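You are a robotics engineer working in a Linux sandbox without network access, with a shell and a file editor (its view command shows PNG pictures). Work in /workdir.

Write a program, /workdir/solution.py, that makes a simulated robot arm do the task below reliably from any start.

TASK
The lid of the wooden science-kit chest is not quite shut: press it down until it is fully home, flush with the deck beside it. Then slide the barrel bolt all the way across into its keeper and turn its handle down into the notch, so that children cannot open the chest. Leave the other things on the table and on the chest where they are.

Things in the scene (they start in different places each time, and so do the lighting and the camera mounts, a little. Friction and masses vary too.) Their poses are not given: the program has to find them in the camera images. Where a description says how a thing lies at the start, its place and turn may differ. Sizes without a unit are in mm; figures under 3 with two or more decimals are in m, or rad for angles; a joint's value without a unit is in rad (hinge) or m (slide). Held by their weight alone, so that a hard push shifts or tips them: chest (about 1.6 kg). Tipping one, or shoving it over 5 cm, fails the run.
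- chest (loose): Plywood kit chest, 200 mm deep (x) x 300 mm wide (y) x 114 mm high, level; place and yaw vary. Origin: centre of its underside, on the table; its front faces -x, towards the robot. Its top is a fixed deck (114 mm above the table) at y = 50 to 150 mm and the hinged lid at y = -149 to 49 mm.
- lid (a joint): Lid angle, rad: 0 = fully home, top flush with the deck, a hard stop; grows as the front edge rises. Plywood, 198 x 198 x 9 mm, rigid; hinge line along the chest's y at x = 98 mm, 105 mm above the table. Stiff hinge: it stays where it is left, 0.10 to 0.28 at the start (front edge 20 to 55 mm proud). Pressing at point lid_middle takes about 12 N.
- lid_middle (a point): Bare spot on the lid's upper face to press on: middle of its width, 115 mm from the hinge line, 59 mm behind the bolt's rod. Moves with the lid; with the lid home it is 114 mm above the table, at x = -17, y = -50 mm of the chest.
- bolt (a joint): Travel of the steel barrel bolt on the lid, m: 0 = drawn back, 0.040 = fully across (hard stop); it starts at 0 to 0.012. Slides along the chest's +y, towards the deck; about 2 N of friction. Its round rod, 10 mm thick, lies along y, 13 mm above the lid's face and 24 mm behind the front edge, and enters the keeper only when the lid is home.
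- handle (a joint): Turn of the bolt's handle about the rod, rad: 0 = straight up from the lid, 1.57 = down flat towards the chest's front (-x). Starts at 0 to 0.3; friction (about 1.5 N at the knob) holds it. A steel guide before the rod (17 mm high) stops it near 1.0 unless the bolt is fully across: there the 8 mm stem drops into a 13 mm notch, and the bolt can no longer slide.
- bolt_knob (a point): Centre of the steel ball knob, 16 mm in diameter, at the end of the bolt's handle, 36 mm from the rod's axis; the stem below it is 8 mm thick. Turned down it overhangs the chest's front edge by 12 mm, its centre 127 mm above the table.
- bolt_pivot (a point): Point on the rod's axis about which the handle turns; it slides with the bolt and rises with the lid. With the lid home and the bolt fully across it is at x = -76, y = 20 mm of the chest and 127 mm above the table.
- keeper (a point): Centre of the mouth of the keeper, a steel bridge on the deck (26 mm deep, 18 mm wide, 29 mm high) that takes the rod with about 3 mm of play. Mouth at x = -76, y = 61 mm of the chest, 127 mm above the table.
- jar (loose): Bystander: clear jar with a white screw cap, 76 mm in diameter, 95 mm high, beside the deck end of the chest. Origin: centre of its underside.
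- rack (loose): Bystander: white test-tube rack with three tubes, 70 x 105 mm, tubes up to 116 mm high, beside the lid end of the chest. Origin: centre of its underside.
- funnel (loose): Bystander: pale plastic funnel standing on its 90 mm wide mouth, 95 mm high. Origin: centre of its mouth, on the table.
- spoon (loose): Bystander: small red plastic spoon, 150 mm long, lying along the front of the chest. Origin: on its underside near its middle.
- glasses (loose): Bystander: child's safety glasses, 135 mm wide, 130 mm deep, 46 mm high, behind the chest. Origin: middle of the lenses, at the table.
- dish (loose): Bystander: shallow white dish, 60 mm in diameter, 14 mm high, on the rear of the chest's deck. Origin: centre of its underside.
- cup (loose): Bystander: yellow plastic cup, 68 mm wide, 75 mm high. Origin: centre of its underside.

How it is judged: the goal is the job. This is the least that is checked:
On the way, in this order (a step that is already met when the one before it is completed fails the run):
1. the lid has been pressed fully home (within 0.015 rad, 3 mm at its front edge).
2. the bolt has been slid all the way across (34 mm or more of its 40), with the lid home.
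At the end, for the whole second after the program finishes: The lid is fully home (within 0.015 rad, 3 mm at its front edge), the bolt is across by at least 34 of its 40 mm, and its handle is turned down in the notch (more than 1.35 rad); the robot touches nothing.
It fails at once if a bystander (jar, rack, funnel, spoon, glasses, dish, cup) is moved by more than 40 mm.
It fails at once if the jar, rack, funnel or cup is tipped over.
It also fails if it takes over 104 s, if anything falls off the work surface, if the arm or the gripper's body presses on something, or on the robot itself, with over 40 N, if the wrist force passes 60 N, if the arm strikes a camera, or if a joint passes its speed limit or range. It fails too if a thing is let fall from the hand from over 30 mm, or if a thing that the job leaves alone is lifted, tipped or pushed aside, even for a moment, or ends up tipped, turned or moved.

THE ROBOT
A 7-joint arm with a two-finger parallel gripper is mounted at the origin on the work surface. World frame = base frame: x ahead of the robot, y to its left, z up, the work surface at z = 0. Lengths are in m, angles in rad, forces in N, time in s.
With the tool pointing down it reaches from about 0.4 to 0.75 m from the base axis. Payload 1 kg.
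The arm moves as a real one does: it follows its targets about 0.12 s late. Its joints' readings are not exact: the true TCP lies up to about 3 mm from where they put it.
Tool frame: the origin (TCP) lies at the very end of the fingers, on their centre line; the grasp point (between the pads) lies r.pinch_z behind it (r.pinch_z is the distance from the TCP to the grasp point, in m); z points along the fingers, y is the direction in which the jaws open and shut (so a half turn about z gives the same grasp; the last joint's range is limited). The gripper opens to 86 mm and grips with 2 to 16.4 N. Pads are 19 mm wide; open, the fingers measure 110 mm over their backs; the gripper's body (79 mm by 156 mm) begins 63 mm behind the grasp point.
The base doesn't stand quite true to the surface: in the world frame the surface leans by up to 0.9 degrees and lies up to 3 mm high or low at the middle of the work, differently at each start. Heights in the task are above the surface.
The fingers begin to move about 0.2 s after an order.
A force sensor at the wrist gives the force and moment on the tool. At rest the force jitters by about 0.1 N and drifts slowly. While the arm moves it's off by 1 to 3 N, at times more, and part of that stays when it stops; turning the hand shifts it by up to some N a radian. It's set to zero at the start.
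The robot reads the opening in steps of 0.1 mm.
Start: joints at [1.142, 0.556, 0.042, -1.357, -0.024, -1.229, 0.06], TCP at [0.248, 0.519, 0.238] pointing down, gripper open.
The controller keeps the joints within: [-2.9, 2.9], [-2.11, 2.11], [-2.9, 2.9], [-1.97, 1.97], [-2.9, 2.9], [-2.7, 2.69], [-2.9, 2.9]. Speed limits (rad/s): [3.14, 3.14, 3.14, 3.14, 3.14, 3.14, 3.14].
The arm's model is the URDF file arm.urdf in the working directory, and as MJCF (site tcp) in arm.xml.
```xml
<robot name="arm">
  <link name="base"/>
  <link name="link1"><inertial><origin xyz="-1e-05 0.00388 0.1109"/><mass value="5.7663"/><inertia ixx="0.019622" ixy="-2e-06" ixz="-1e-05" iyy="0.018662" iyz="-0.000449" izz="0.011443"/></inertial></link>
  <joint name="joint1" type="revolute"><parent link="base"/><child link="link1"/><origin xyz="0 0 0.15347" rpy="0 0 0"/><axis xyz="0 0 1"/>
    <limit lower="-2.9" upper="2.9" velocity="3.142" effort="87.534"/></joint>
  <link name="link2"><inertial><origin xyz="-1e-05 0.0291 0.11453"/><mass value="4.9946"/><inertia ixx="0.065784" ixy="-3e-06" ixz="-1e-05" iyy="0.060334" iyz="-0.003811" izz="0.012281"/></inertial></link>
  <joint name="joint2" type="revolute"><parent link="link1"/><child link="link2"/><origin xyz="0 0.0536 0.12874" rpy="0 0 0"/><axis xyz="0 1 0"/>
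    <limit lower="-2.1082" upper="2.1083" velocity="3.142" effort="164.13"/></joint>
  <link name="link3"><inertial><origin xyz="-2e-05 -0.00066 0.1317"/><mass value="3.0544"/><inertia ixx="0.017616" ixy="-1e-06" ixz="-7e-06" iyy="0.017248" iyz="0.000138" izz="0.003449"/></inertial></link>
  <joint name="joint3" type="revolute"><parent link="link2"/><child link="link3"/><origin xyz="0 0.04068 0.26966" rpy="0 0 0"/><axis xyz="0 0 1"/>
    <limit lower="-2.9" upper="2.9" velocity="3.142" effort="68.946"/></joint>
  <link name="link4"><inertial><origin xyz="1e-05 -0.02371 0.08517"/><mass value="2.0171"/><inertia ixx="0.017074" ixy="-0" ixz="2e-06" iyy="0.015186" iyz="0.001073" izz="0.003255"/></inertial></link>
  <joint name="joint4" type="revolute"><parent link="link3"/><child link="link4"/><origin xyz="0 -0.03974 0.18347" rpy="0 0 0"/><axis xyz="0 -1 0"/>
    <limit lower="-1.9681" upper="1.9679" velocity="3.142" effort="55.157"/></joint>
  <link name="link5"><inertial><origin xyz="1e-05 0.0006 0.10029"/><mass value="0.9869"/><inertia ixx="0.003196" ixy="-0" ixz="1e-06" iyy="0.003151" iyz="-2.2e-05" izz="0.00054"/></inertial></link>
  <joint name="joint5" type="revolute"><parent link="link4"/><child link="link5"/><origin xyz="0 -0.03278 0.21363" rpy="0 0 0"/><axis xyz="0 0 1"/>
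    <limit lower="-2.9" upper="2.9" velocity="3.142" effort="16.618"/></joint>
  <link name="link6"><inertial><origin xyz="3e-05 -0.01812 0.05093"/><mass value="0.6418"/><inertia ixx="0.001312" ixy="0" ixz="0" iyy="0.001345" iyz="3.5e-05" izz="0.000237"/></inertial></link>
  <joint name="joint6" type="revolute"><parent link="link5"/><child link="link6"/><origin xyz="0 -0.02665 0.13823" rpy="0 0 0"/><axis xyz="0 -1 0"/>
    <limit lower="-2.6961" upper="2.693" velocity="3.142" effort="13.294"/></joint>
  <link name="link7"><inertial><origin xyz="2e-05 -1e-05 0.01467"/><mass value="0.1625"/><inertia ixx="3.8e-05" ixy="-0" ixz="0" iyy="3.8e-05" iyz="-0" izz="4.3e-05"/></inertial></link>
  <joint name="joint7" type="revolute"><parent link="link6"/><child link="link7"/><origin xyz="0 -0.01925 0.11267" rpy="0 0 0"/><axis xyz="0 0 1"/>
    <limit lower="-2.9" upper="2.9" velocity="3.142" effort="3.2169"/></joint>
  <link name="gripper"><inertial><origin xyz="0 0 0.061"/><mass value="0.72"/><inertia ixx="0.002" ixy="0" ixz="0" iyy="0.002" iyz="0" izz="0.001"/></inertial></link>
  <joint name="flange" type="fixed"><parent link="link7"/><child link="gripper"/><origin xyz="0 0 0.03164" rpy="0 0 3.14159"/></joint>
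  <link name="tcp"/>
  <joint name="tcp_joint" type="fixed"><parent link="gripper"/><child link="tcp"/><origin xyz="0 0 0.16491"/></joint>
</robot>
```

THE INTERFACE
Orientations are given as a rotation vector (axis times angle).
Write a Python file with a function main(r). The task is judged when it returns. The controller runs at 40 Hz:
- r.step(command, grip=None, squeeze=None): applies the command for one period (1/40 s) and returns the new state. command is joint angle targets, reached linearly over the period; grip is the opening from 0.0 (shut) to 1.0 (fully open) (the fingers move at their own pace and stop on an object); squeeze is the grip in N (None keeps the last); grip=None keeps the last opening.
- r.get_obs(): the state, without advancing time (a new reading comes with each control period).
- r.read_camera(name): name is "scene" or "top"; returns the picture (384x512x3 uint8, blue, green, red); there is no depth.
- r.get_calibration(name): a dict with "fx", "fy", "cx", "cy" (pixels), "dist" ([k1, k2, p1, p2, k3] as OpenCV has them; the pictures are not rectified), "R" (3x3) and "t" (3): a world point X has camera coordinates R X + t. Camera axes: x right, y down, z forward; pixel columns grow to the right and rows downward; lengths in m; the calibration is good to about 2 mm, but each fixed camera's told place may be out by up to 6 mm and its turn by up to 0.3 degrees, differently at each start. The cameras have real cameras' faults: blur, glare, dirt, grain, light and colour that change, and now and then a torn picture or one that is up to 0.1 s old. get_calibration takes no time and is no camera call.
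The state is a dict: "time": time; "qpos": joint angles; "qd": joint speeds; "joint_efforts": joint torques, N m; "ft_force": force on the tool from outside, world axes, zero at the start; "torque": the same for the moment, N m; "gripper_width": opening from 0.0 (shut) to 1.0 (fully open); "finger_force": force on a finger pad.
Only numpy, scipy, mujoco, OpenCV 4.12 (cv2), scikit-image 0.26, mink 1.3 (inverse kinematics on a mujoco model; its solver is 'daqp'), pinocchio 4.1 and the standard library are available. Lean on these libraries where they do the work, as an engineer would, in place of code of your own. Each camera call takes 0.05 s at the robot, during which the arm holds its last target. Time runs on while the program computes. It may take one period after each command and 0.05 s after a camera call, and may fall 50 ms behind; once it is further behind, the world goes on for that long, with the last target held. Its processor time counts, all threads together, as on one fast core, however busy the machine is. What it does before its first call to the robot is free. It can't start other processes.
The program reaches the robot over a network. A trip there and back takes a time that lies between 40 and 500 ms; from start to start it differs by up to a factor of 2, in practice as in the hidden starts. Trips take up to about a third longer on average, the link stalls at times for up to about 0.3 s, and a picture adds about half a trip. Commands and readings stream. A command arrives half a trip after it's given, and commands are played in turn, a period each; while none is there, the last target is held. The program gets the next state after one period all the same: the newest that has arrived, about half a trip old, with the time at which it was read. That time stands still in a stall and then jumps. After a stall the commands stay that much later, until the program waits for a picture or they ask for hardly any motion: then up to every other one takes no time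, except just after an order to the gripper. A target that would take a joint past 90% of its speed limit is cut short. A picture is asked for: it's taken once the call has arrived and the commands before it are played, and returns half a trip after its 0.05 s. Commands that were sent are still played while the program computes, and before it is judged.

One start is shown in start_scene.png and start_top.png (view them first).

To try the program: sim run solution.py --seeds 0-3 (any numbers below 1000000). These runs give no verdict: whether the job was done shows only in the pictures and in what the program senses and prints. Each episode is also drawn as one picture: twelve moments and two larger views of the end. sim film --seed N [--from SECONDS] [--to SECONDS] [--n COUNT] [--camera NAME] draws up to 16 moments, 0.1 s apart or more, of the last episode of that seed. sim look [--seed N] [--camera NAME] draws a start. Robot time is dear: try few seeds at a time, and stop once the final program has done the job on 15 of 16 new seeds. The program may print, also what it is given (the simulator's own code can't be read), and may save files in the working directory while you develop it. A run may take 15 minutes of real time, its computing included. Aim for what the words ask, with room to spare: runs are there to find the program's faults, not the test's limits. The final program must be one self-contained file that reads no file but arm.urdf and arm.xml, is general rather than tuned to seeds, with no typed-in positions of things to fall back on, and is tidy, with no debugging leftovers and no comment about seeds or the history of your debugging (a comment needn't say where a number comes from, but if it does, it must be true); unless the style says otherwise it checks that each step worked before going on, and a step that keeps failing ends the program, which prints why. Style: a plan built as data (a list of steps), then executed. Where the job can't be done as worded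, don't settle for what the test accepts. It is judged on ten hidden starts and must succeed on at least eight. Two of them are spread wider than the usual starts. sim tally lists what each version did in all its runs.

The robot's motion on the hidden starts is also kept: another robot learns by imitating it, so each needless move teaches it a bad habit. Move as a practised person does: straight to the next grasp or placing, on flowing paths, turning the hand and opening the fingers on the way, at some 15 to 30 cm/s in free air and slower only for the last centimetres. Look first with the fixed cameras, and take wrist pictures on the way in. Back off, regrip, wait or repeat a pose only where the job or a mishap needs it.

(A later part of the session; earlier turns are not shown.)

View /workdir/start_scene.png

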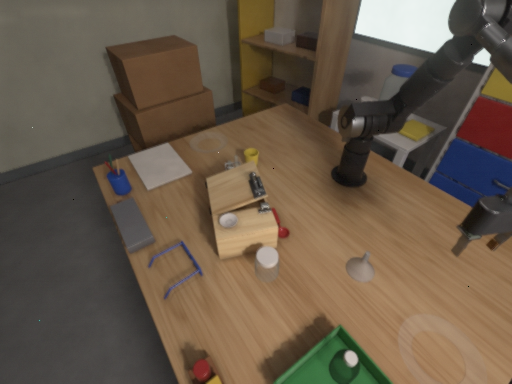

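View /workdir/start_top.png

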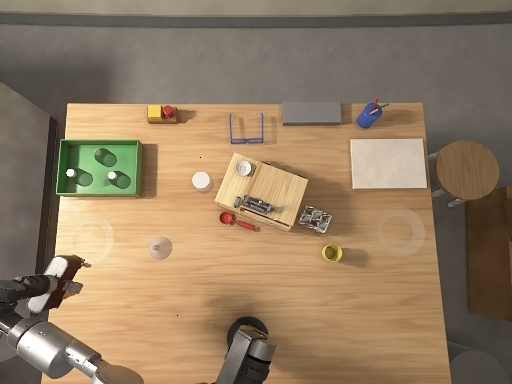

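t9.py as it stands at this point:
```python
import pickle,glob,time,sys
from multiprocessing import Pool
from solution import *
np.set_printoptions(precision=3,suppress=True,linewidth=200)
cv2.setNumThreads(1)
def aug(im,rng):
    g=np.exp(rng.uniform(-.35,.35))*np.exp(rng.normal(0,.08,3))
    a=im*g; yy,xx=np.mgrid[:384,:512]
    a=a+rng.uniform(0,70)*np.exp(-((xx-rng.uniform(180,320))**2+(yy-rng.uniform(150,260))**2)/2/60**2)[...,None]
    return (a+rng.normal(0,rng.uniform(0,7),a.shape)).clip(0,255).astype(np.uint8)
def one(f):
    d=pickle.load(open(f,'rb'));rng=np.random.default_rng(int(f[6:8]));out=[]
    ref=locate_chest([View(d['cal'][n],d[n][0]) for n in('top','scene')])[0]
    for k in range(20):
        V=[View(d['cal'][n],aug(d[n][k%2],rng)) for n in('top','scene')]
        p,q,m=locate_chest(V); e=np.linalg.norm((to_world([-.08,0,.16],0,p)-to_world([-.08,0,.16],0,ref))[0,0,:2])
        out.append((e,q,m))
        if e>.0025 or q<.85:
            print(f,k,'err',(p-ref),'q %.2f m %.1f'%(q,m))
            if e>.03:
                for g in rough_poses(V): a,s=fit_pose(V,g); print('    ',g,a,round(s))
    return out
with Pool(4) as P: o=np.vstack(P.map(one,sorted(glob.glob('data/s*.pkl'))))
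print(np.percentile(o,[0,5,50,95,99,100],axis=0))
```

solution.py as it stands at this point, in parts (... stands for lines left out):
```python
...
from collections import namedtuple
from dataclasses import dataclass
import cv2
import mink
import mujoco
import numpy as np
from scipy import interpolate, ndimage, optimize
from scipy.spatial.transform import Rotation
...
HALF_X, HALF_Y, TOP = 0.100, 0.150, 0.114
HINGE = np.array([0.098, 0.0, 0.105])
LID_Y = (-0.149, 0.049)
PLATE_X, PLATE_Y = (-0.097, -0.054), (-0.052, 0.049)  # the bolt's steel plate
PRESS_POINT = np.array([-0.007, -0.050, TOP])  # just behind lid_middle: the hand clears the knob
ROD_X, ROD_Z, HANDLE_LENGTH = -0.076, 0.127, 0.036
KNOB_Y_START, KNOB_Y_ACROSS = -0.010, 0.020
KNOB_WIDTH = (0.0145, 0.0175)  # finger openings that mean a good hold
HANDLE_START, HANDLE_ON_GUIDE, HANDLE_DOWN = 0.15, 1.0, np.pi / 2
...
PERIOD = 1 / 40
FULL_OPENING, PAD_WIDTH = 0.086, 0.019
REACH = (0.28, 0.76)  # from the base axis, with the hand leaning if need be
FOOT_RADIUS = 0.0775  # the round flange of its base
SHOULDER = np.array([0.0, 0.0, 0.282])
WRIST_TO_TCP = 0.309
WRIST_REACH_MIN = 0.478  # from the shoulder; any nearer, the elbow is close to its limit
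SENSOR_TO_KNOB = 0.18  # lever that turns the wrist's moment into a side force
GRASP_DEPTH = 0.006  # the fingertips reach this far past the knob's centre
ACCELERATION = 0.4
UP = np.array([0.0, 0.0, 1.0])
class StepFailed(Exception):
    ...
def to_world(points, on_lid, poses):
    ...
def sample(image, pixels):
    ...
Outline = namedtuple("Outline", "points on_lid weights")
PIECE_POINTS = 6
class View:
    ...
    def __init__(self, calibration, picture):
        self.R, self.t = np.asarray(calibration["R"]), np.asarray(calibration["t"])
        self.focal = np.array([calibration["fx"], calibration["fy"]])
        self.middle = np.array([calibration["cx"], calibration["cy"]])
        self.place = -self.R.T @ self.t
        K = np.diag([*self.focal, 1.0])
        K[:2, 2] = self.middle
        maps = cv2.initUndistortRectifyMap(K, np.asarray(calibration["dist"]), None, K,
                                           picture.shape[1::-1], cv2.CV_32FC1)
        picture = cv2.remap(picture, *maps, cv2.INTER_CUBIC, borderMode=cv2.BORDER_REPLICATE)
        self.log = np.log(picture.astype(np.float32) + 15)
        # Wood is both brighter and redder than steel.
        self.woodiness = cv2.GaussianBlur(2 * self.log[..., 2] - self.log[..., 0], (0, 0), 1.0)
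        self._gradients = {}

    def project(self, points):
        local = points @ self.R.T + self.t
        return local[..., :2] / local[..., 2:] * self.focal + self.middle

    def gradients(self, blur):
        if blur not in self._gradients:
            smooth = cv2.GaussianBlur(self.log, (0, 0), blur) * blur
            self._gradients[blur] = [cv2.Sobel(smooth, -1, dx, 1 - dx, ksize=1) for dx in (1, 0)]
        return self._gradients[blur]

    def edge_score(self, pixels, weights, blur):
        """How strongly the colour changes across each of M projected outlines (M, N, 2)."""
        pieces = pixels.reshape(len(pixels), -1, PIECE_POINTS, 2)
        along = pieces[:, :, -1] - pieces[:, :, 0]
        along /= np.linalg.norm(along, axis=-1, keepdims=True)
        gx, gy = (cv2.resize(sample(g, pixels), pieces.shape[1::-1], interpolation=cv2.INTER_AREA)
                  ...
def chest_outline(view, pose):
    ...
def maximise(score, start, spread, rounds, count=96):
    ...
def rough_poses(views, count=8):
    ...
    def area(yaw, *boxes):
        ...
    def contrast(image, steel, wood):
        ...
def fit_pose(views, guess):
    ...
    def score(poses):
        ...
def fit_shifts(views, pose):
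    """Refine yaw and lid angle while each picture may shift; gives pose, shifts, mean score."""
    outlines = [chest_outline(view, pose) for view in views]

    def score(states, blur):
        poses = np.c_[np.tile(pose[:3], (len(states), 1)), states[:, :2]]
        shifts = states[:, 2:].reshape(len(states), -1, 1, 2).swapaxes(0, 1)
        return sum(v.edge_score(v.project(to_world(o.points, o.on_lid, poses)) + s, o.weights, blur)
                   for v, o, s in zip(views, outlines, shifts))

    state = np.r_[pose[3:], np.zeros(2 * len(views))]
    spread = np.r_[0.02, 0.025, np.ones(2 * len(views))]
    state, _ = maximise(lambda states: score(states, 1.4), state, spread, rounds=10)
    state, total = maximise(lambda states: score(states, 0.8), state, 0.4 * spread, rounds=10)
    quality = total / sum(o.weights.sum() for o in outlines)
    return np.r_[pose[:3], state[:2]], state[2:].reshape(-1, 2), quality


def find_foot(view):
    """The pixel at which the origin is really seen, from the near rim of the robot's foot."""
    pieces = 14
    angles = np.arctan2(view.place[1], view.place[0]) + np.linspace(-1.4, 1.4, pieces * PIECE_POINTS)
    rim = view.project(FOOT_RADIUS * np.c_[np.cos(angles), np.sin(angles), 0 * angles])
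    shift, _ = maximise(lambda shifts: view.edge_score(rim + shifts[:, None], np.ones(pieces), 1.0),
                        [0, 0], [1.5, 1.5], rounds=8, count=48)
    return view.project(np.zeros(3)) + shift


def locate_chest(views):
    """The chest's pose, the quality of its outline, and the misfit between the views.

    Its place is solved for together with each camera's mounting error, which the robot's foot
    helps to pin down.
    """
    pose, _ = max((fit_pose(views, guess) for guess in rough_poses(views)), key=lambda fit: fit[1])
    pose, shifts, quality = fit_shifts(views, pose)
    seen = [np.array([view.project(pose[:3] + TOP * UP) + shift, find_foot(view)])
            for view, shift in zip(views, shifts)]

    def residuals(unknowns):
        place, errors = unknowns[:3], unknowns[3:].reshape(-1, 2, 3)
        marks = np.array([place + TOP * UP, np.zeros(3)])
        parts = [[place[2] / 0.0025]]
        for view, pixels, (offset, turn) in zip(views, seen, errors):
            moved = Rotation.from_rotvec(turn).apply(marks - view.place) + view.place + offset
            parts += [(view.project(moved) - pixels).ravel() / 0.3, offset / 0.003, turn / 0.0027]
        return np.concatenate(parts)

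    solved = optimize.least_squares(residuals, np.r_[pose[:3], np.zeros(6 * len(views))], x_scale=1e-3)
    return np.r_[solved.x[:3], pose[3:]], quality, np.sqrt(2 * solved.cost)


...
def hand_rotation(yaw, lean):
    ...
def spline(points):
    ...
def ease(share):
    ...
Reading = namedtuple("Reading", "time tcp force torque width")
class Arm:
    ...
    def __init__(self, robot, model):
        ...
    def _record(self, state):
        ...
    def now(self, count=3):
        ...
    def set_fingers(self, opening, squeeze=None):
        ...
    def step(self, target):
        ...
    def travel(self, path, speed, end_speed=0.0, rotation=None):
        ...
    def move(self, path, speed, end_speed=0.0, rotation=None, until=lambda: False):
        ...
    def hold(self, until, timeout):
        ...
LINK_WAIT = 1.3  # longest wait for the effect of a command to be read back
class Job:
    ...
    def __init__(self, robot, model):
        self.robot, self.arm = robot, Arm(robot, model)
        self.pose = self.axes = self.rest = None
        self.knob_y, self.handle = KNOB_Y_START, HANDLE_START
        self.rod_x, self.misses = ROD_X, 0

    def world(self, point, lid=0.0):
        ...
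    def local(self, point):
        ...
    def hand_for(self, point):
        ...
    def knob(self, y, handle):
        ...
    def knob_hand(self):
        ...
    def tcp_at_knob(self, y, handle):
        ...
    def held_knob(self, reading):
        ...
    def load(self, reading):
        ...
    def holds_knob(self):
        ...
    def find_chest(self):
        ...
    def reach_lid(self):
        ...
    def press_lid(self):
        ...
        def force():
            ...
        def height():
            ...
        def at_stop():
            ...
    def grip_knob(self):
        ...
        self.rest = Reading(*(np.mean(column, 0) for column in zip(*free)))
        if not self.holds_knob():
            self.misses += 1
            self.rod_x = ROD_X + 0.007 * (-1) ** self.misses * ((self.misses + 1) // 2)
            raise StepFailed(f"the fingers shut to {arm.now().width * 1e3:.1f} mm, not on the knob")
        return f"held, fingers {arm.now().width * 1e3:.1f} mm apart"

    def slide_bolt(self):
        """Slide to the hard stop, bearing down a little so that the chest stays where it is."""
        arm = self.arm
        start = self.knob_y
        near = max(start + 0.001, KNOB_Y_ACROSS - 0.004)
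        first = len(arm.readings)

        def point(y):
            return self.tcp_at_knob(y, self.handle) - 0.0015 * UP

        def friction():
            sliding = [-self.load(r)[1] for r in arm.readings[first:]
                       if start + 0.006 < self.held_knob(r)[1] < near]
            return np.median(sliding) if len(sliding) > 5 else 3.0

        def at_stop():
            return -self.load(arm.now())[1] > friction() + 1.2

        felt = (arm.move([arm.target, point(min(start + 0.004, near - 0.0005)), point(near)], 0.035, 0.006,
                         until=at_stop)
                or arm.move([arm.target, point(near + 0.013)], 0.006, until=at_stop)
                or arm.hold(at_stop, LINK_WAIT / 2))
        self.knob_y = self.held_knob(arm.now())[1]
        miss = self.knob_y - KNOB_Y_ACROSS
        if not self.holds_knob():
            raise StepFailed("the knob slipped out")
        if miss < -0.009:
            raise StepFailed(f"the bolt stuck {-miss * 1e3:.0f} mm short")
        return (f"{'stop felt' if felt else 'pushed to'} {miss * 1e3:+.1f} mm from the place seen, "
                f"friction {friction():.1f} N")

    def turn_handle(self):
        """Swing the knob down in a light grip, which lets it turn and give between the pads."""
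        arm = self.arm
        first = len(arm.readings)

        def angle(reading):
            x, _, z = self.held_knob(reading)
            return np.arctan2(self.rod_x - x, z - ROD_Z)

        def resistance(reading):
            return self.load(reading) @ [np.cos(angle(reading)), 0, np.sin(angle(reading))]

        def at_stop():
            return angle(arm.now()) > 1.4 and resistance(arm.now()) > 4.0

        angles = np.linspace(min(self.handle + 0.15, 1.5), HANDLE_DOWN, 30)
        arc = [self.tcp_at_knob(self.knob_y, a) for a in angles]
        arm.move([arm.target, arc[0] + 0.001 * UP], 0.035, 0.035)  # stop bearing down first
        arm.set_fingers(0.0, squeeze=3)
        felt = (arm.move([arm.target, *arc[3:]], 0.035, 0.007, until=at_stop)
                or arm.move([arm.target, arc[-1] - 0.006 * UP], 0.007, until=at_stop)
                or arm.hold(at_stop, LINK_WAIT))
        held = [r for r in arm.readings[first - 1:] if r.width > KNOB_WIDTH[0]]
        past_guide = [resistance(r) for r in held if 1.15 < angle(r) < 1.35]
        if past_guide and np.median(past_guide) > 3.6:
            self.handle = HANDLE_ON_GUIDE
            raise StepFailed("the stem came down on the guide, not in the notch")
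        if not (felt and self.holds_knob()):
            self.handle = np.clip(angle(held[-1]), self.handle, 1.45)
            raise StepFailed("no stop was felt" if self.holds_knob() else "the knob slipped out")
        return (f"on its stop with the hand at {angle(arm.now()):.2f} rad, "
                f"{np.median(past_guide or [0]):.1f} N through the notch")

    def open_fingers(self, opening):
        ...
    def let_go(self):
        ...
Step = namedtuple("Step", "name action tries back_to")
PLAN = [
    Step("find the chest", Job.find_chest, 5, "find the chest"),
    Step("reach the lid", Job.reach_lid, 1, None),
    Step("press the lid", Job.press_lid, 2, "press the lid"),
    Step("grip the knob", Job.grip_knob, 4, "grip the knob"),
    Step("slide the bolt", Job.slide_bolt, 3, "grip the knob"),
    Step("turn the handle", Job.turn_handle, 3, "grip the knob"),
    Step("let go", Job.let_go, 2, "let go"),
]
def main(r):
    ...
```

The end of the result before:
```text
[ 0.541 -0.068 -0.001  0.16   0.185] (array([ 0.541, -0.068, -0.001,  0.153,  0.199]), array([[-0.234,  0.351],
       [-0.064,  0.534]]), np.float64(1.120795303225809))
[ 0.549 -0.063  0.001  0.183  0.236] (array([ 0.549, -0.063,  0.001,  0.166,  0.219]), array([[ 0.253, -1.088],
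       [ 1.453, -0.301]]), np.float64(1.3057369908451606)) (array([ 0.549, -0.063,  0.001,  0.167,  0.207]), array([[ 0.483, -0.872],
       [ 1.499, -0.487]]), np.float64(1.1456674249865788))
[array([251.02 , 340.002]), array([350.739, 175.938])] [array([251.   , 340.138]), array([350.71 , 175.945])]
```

```bash
cd /workdir; python - <<'E'
s=open('solution.py').read()
def rep(a,b):
    global s
    assert s.count(a)==1,a
    s=s.replace(a,b)
rep("""    state, _ = maximise(lambda states: score(states, 1.4), state, spread, rounds=10)
    state, total = maximise(lambda states: score(states, 0.8), state, 0.4 * spread, rounds=10)
""","""    state, _ = maximise(lambda states: score(states, 1.4), state, spread, rounds=8)
    nudges = np.mgrid[-3:3.1:0.5, -3:3.1:0.5].reshape(2, -1).T
    for column in 2 * list(range(2, len(state), 2)):  # hop from a look-alike edge to the true one
        states = np.tile(state, (len(nudges), 1))
        states[:, column:column + 2] += nudges
        state = states[np.argmax(score(states, 1.0))]
        state, total = maximise(lambda states: score(states, 0.8), state, 0.4 * spread, rounds=4)
""")
open('solution.py','w').write(s)
E
OMP_NUM_THREADS=1 python t9.py | grep -v '^    '; cat solution.py wrap_tail.py > dev.py; sim run dev.py --seeds 0,8,11,13 || true; sed -i 's/^fs=.*/import os;fs=sorted(glob.glob("data\/log_*"))/' plot.py; python plot.py -4 -3 -2 -1
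```

View /tmp/p.png

```text
data/s12.pkl 19 err [ 0.033  0.17  -0.001  2.05   0.079] q 0.71 m 6.8
data/s09.pkl 0 err [-0.016 -0.009 -0.009 -0.003  0.022] q 1.17 m 8.6
data/s09.pkl 14 err [-0.016 -0.008 -0.009 -0.001  0.023] q 1.10 m 8.6
data/s09.pkl 18 err [-0.016 -0.009 -0.009  0.002  0.023] q 1.11 m 8.7
data/s09.pkl 19 err [-0.016 -0.009 -0.009 -0.     0.015] q 1.14 m 8.4
data/s06.pkl 1 err [-0.002 -0.001  0.001  0.023 -0.021] q 1.07 m 3.6
data/s11.pkl 1 err [ 0.006 -0.     0.002 -0.003  0.003] q 0.81 m 3.5
data/s11.pkl 4 err [-0.    -0.001 -0.     0.005 -0.01 ] q 0.78 m 1.9
data/s11.pkl 7 err [ 0.005 -0.     0.002 -0.    -0.001] q 0.82 m 3.3
data/s11.pkl 17 err [ 0.006  0.     0.002 -0.001  0.006] q 0.84 m 3.6
[[0.    0.711 1.137]
 [0.    0.998 1.424]
 [0.    1.213 2.058]
 [0.001 1.478 3.148]
 [0.018 1.53  8.125]
 [0.159 1.58  8.746]]
seed 0: ran (16.28 s, 0.62 s of it while the program computed)
  peaks (forces smoothed over 0.04 s; joint_speed as a share of its limit): {'wrist_N': 25.9, 'joint_speed': 0.18}
  printed:
    find the chest: at (0.564, -0.027), yaw -0.36, lid 0.24 (edges 1.41, misfit 2.6)
    reach the lid: above the lid
    press the lid: home with 17 N, +2.9 mm from the height seen
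    grip the knob: held, fingers 15.2 mm apart
    slide the bolt: stop felt -1.7 mm from the place seen, friction 2.3 N
    turn the handle: on its stop with the hand at 1.67 rad, 1.4 N through the notch
    let go: hand clear
    the chest is shut and bolted
seed 8: ran (17.42 s, 0.62 s of it while the program computed)
  peaks (forces smoothed over 0.04 s; joint_speed as a share of its limit): {'wrist_N': 34.52, 'joint_speed': 0.22}
  printed:
    find the chest: at (0.464, 0.205), yaw 0.57, lid 0.26 (edges 1.31, misfit 2.1)
    reach the lid: above the lid
    press the lid: home with 17 N, +3.4 mm from the height seen
    grip the knob: held, fingers 15.2 mm apart
    slide the bolt: stop felt -0.4 mm from the place seen, friction 2.2 N
    turn the handle: on its stop with the hand at 1.69 rad, 1.8 N through the notch
    let go: hand clear
    the chest is shut and bolted
seed 11: ran (22.43 s, 0.61 s of it while the program computed)
  peaks (forces smoothed over 0.04 s; joint_speed as a share of its limit): {'wrist_N': 29.25, 'joint_speed': 0.24}
  printed:
    find the chest: at (0.494, -0.038), yaw -0.34, lid 0.12 (edges 1.14, misfit 1.7)
    reach the lid: above the lid
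    press the lid: home with 17 N, -2.4 mm from the height seen
    grip the knob: held, fingers 15.2 mm apart
    slide the bolt: stop felt -0.6 mm from the place seen, friction 2.2 N
    turn the handle failed: no stop was felt
    grip the knob: held, fingers 15.2 mm apart
    slide the bolt: stop felt +4.1 mm from the place seen, friction 3.0 N
    turn the handle: on its stop with the hand at 1.64 rad, 0.0 N through the notch
    let go: hand clear
    the chest is shut and bolted
seed 13: ran (16.11 s, 0.65 s of it while the program computed)
  peaks (forces smoothed over 0.04 s; joint_speed as a share of its limit): {'wrist_N': 24.09, 'joint_speed': 0.17}
  printed:
    find the chest: at (0.623, 0.097), yaw -0.33, lid 0.12 (edges 1.27, misfit 1.4)
    reach the lid: above the lid
    press the lid: home with 17 N, +0.8 mm from the height seen
    grip the knob: held, fingers 15.2 mm apart
    slide the bolt: stop felt -2.8 mm from the place seen, friction 2.2 N
    turn the handle: on its stop with the hand at 1.68 rad, 1.3 N through the notch
    let go: hand clear
    the chest is shut and bolted
seed 0 drawn, picture: /workdir/pics/film_27_0.png
seed 8 drawn, picture: /workdir/pics/film_27_8.png
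seed 11 drawn, picture: /workdir/pics/film_27_11.png
seed 13 drawn, picture: /workdir/pics/film_27_13.png
4 run
```

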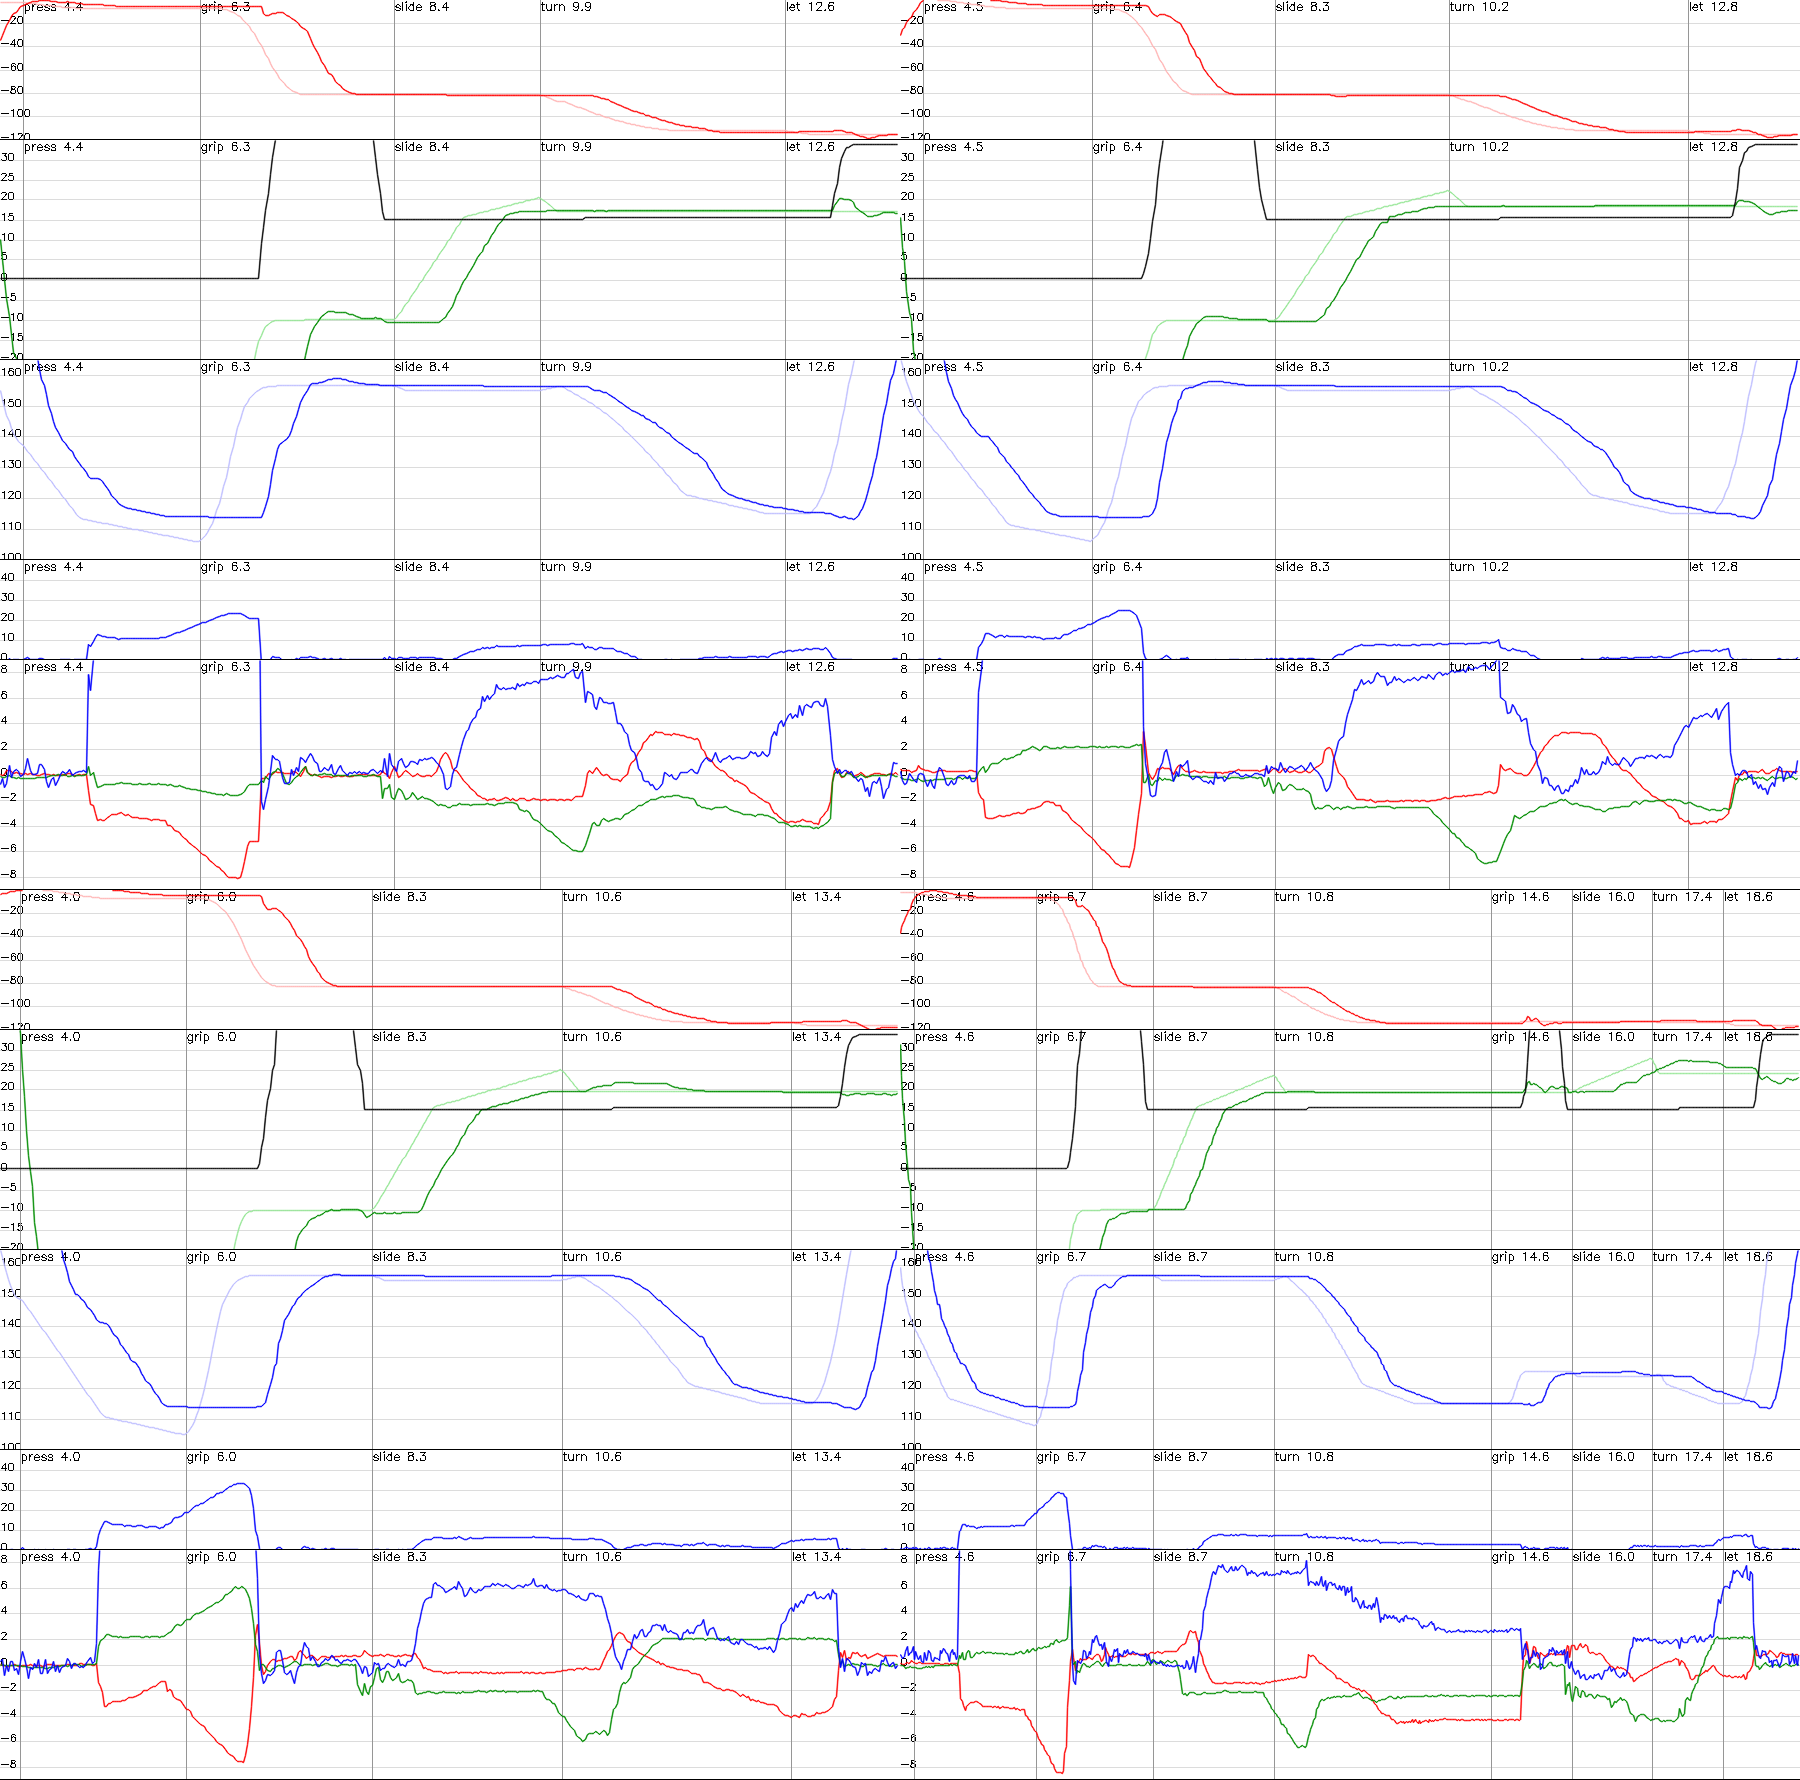

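```bash
cd /workdir; python - <<'E'
s=open('solution.py').read()
def rep(a,b):
    global s
    assert s.count(a)==1,a
    s=s.replace(a,b)
# vision: register on the foot first
a=s.index('def find_foot'); b=s.index('def locate_chest')
s=s[:a]+s[b:]
rep("""        self._gradients = {}

    def project(self, points):
        local = points @ self.R.T + self.t
        return local[..., :2] / local[..., 2:] * self.focal + self.middle
""","""        self._gradients = {}
        self.drift = self._foot_drift()

    def _foot_drift(self):
        \"\"\"How many pixels the near rim of the robot's foot lies from where it should be seen.\"\"\"
        pieces = 14
        angles = np.arctan2(self.place[1], self.place[0]) + np.linspace(-1.4, 1.4, pieces * PIECE_POINTS)
        rim = self.project_as_told(FOOT_RADIUS * np.c_[np.cos(angles), np.sin(angles), 0 * angles])
        return maximise(lambda shifts: self.edge_score(rim + shifts[:, None], np.ones(pieces), 1.0),
                        [0, 0], [1.5, 1.5], rounds=8, count=48)[0]

    def project_as_told(self, points):
        local = points @ self.R.T + self.t
        return local[..., :2] / local[..., 2:] * self.focal + self.middle

    def project(self, points):
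        return self.project_as_told(points) + self.drift
""")
rep("find_foot(view)])","view.project(np.zeros(3))])")
rep("parts += [(view.project(moved) - pixels).ravel() / 0.3, offset / 0.003, turn / 0.0027]","parts += [(view.project_as_told(moved) - pixels).ravel() / 0.3, offset / 0.003, turn / 0.0027]")
a=s.index('    spread = np.r_[0.02, 0.025'); b=s.index('    quality = total')
s=s[:a]+'''    spread = np.r_[0.02, 0.025, np.full(2 * len(views), 0.8)]
    state, _ = maximise(lambda states: score(states, 1.4), state, spread, rounds=8)
    state, total = maximise(lambda states: score(states, 0.8), state, 0.5 * spread, rounds=10)
'''+s[b:]
# motion
rep("arc[-1] - 0.006 * UP]","arc[-1] - 0.011 * UP]")
a=s.index('    def slide_bolt'); b=s.index('    def turn_handle')
s=s[:a]+'''    def slide_bolt(self):
        """Slide to the hard stop, bearing down a little so that the chest stays where it is."""
        if self.handle > HANDLE_ON_GUIDE + 0.15:
            return "the stem is in the notch already"
        self.handle = min(self.handle, HANDLE_ON_GUIDE - 0.3)
        arm, start = self.arm, self.knob_y
        near = max(start + 0.001, KNOB_Y_ACROSS - 0.006)
        sliding = []

        def point(y):
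            return self.tcp_at_knob(y, self.handle) - 0.0015 * UP

        def at_stop():
            push = -self.load(arm.now())[1]
            if start + 0.006 < self.held_knob(arm.now())[1] < near:
                sliding.append(push)
            if len(sliding) > 5:
                self.bolt_friction = np.median(sliding)
            return push > self.bolt_friction + 1.2

        under_way = point(min(start + 0.004, (start + near) / 2))
        felt = (arm.move([arm.target, under_way, point(near)], 0.035, 0.006, until=at_stop)
                or arm.move([arm.target, point(near + 0.015)], 0.006, until=at_stop)
                or arm.hold(at_stop, LINK_WAIT))
        self.knob_y = self.held_knob(arm.now())[1]
        miss = self.knob_y - KNOB_Y_ACROSS
        if not self.holds_knob():
            raise StepFailed("the knob slipped out")
        if miss < -0.010:
            raise StepFailed(f"the bolt stuck {-miss * 1e3:.0f} mm short")
        return (f"{'stop felt' if felt else 'no stop felt; pushed to'} {miss * 1e3:+.1f} mm from the "
                f"place seen, friction {self.bolt_friction:.1f} N")

'''+s[b:]
rep("        self.rod_x, self.misses = ROD_X, 0\n","        self.rod_x, self.misses = ROD_X, 0\n        self.bolt_friction = 3.0  # a generous figure until it has been measured\n")
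open('solution.py','w').write(s)
E
OMP_NUM_THREADS=1 python t9.py | grep -v '^    '; cat solution.py wrap_tail.py > dev.py; sim run dev.py --seeds 1,2,3,9,11,12 | grep -v 'reach the\|let go\|drawn'; python plot.py -6 -5 -4 -3 -2 -1
```

View /tmp/p.png

```text
data/s04.pkl 1 err [ 0.001 -0.002  0.002  0.008 -0.039] q 1.54 m 2.5
data/s08.pkl 0 err [ 0.002  0.002  0.001 -0.005  0.004] q 1.18 m 2.0
data/s12.pkl 19 err [ 0.03   0.17  -0.002  2.036  0.062] q 0.69 m 4.3
data/s06.pkl 1 err [-0.002 -0.001  0.001  0.024 -0.019] q 1.07 m 3.7
data/s06.pkl 10 err [ 0.005  0.001  0.003  0.004 -0.035] q 1.03 m 2.2
data/s11.pkl 1 err [ 0.006 -0.     0.002 -0.004  0.003] q 0.81 m 3.4
data/s11.pkl 4 err [-0.    -0.001  0.     0.003 -0.004] q 0.78 m 1.8
data/s11.pkl 7 err [ 0.005 -0.     0.002 -0.     0.001] q 0.82 m 3.3
data/s11.pkl 17 err [-0.001  0.001 -0.     0.005 -0.002] q 0.83 m 2.4
[[0.    0.688 1.125]
 [0.    0.997 1.408]
 [0.    1.215 2.065]
 [0.002 1.48  2.982]
 [0.005 1.534 3.337]
 [0.156 1.585 4.252]]
seed 1: ran (15.67 s, 0.62 s of it while the program computed)
  peaks (forces smoothed over 0.04 s; joint_speed as a share of its limit): {'wrist_N': 23.26, 'joint_speed': 0.18}
  printed:
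    find the chest: at (0.583, -0.022), yaw 0.15, lid 0.15 (edges 1.21, misfit 2.4)
    press the lid: home with 17 N, +2.0 mm from the height seen
    grip the knob: held, fingers 15.2 mm apart
    slide the bolt: stop felt -3.1 mm from the place seen, friction 2.1 N
    turn the handle: on its stop with the hand at 1.60 rad, 1.5 N through the notch
    the chest is shut and bolted
seed 2: ran (22.38 s, 0.63 s of it while the program computed)
  peaks (forces smoothed over 0.04 s; joint_speed as a share of its limit): {'wrist_N': 27.09, 'joint_speed': 0.17}
  printed:
    find the chest: at (0.601, 0.045), yaw -0.08, lid 0.21 (edges 1.42, misfit 2.1)
    press the lid: home with 17 N, +1.1 mm from the height seen
    grip the knob: held, fingers 15.2 mm apart
    slide the bolt: stop felt -3.6 mm from the place seen, friction 2.3 N
    turn the handle failed: no stop was felt
    grip the knob: held, fingers 15.1 mm apart
    slide the bolt: the stem is in the notch already
    turn the handle: on its stop with the hand at 1.50 rad, 0.0 N through the notch
    the chest is shut and bolted
seed 3: ran (18.17 s, 0.64 s of it while the program computed)
  peaks (forces smoothed over 0.04 s; joint_speed as a share of its limit): {'wrist_N': 25.41, 'joint_speed': 0.18}
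  printed:
    find the chest: at (0.613, -0.109), yaw 0.20, lid 0.12 (edges 1.32, misfit 2.1)
    press the lid: home with 18 N, -1.1 mm from the height seen
    grip the knob: held, fingers 15.2 mm apart
    slide the bolt: stop felt -1.7 mm from the place seen, friction 2.2 N
    turn the handle: on its stop with the hand at 1.70 rad, 1.9 N through the notch
    the chest is shut and bolted
seed 9: ran (17.37 s, 0.62 s of it while the program computed)
  peaks (forces smoothed over 0.04 s; joint_speed as a share of its limit): {'wrist_N': 26.37, 'joint_speed': 0.19}
  printed:
    find the chest: at (0.546, -0.065), yaw 0.17, lid 0.23 (edges 1.31, misfit 2.1)
    press the lid: home with 17 N, +1.4 mm from the height seen
    grip the knob: held, fingers 15.2 mm apart
    slide the bolt: stop felt -1.6 mm from the place seen, friction 2.1 N
    turn the handle: on its stop with the hand at 1.61 rad, 2.0 N through the notch
    the chest is shut and bolted
seed 11: ran (21.73 s, 0.58 s of it while the program computed)
  peaks (forces smoothed over 0.04 s; joint_speed as a share of its limit): {'wrist_N': 29.44, 'joint_speed': 0.24}
  printed:
    find the chest: at (0.494, -0.038), yaw -0.34, lid 0.11 (edges 1.14, misfit 1.8)
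    press the lid: home with 18 N, -2.5 mm from the height seen
    grip the knob: held, fingers 15.2 mm apart
    slide the bolt: stop felt -0.3 mm from the place seen, friction 2.2 N
    turn the handle failed: no stop was felt
    grip the knob: held, fingers 15.1 mm apart
    slide the bolt: the stem is in the notch already
    turn the handle: on its stop with the hand at 1.50 rad, 0.0 N through the notch
    the chest is shut and bolted
seed 12: ran (16.04 s, 0.59 s of it while the program computed)
  peaks (forces smoothed over 0.04 s; joint_speed as a share of its limit): {'wrist_N': 26.47, 'joint_speed': 0.23}
  printed:
    find the chest: at (0.484, 0.103), yaw -0.16, lid 0.14 (edges 1.21, misfit 2.3)
    press the lid: home with 17 N, -0.6 mm from the height seen
    grip the knob: held, fingers 15.2 mm apart
    slide the bolt: stop felt +1.7 mm from the place seen, friction 2.2 N
    turn the handle: on its stop with the hand at 1.65 rad, 1.2 N through the notch
    the chest is shut and bolted
6 run
```

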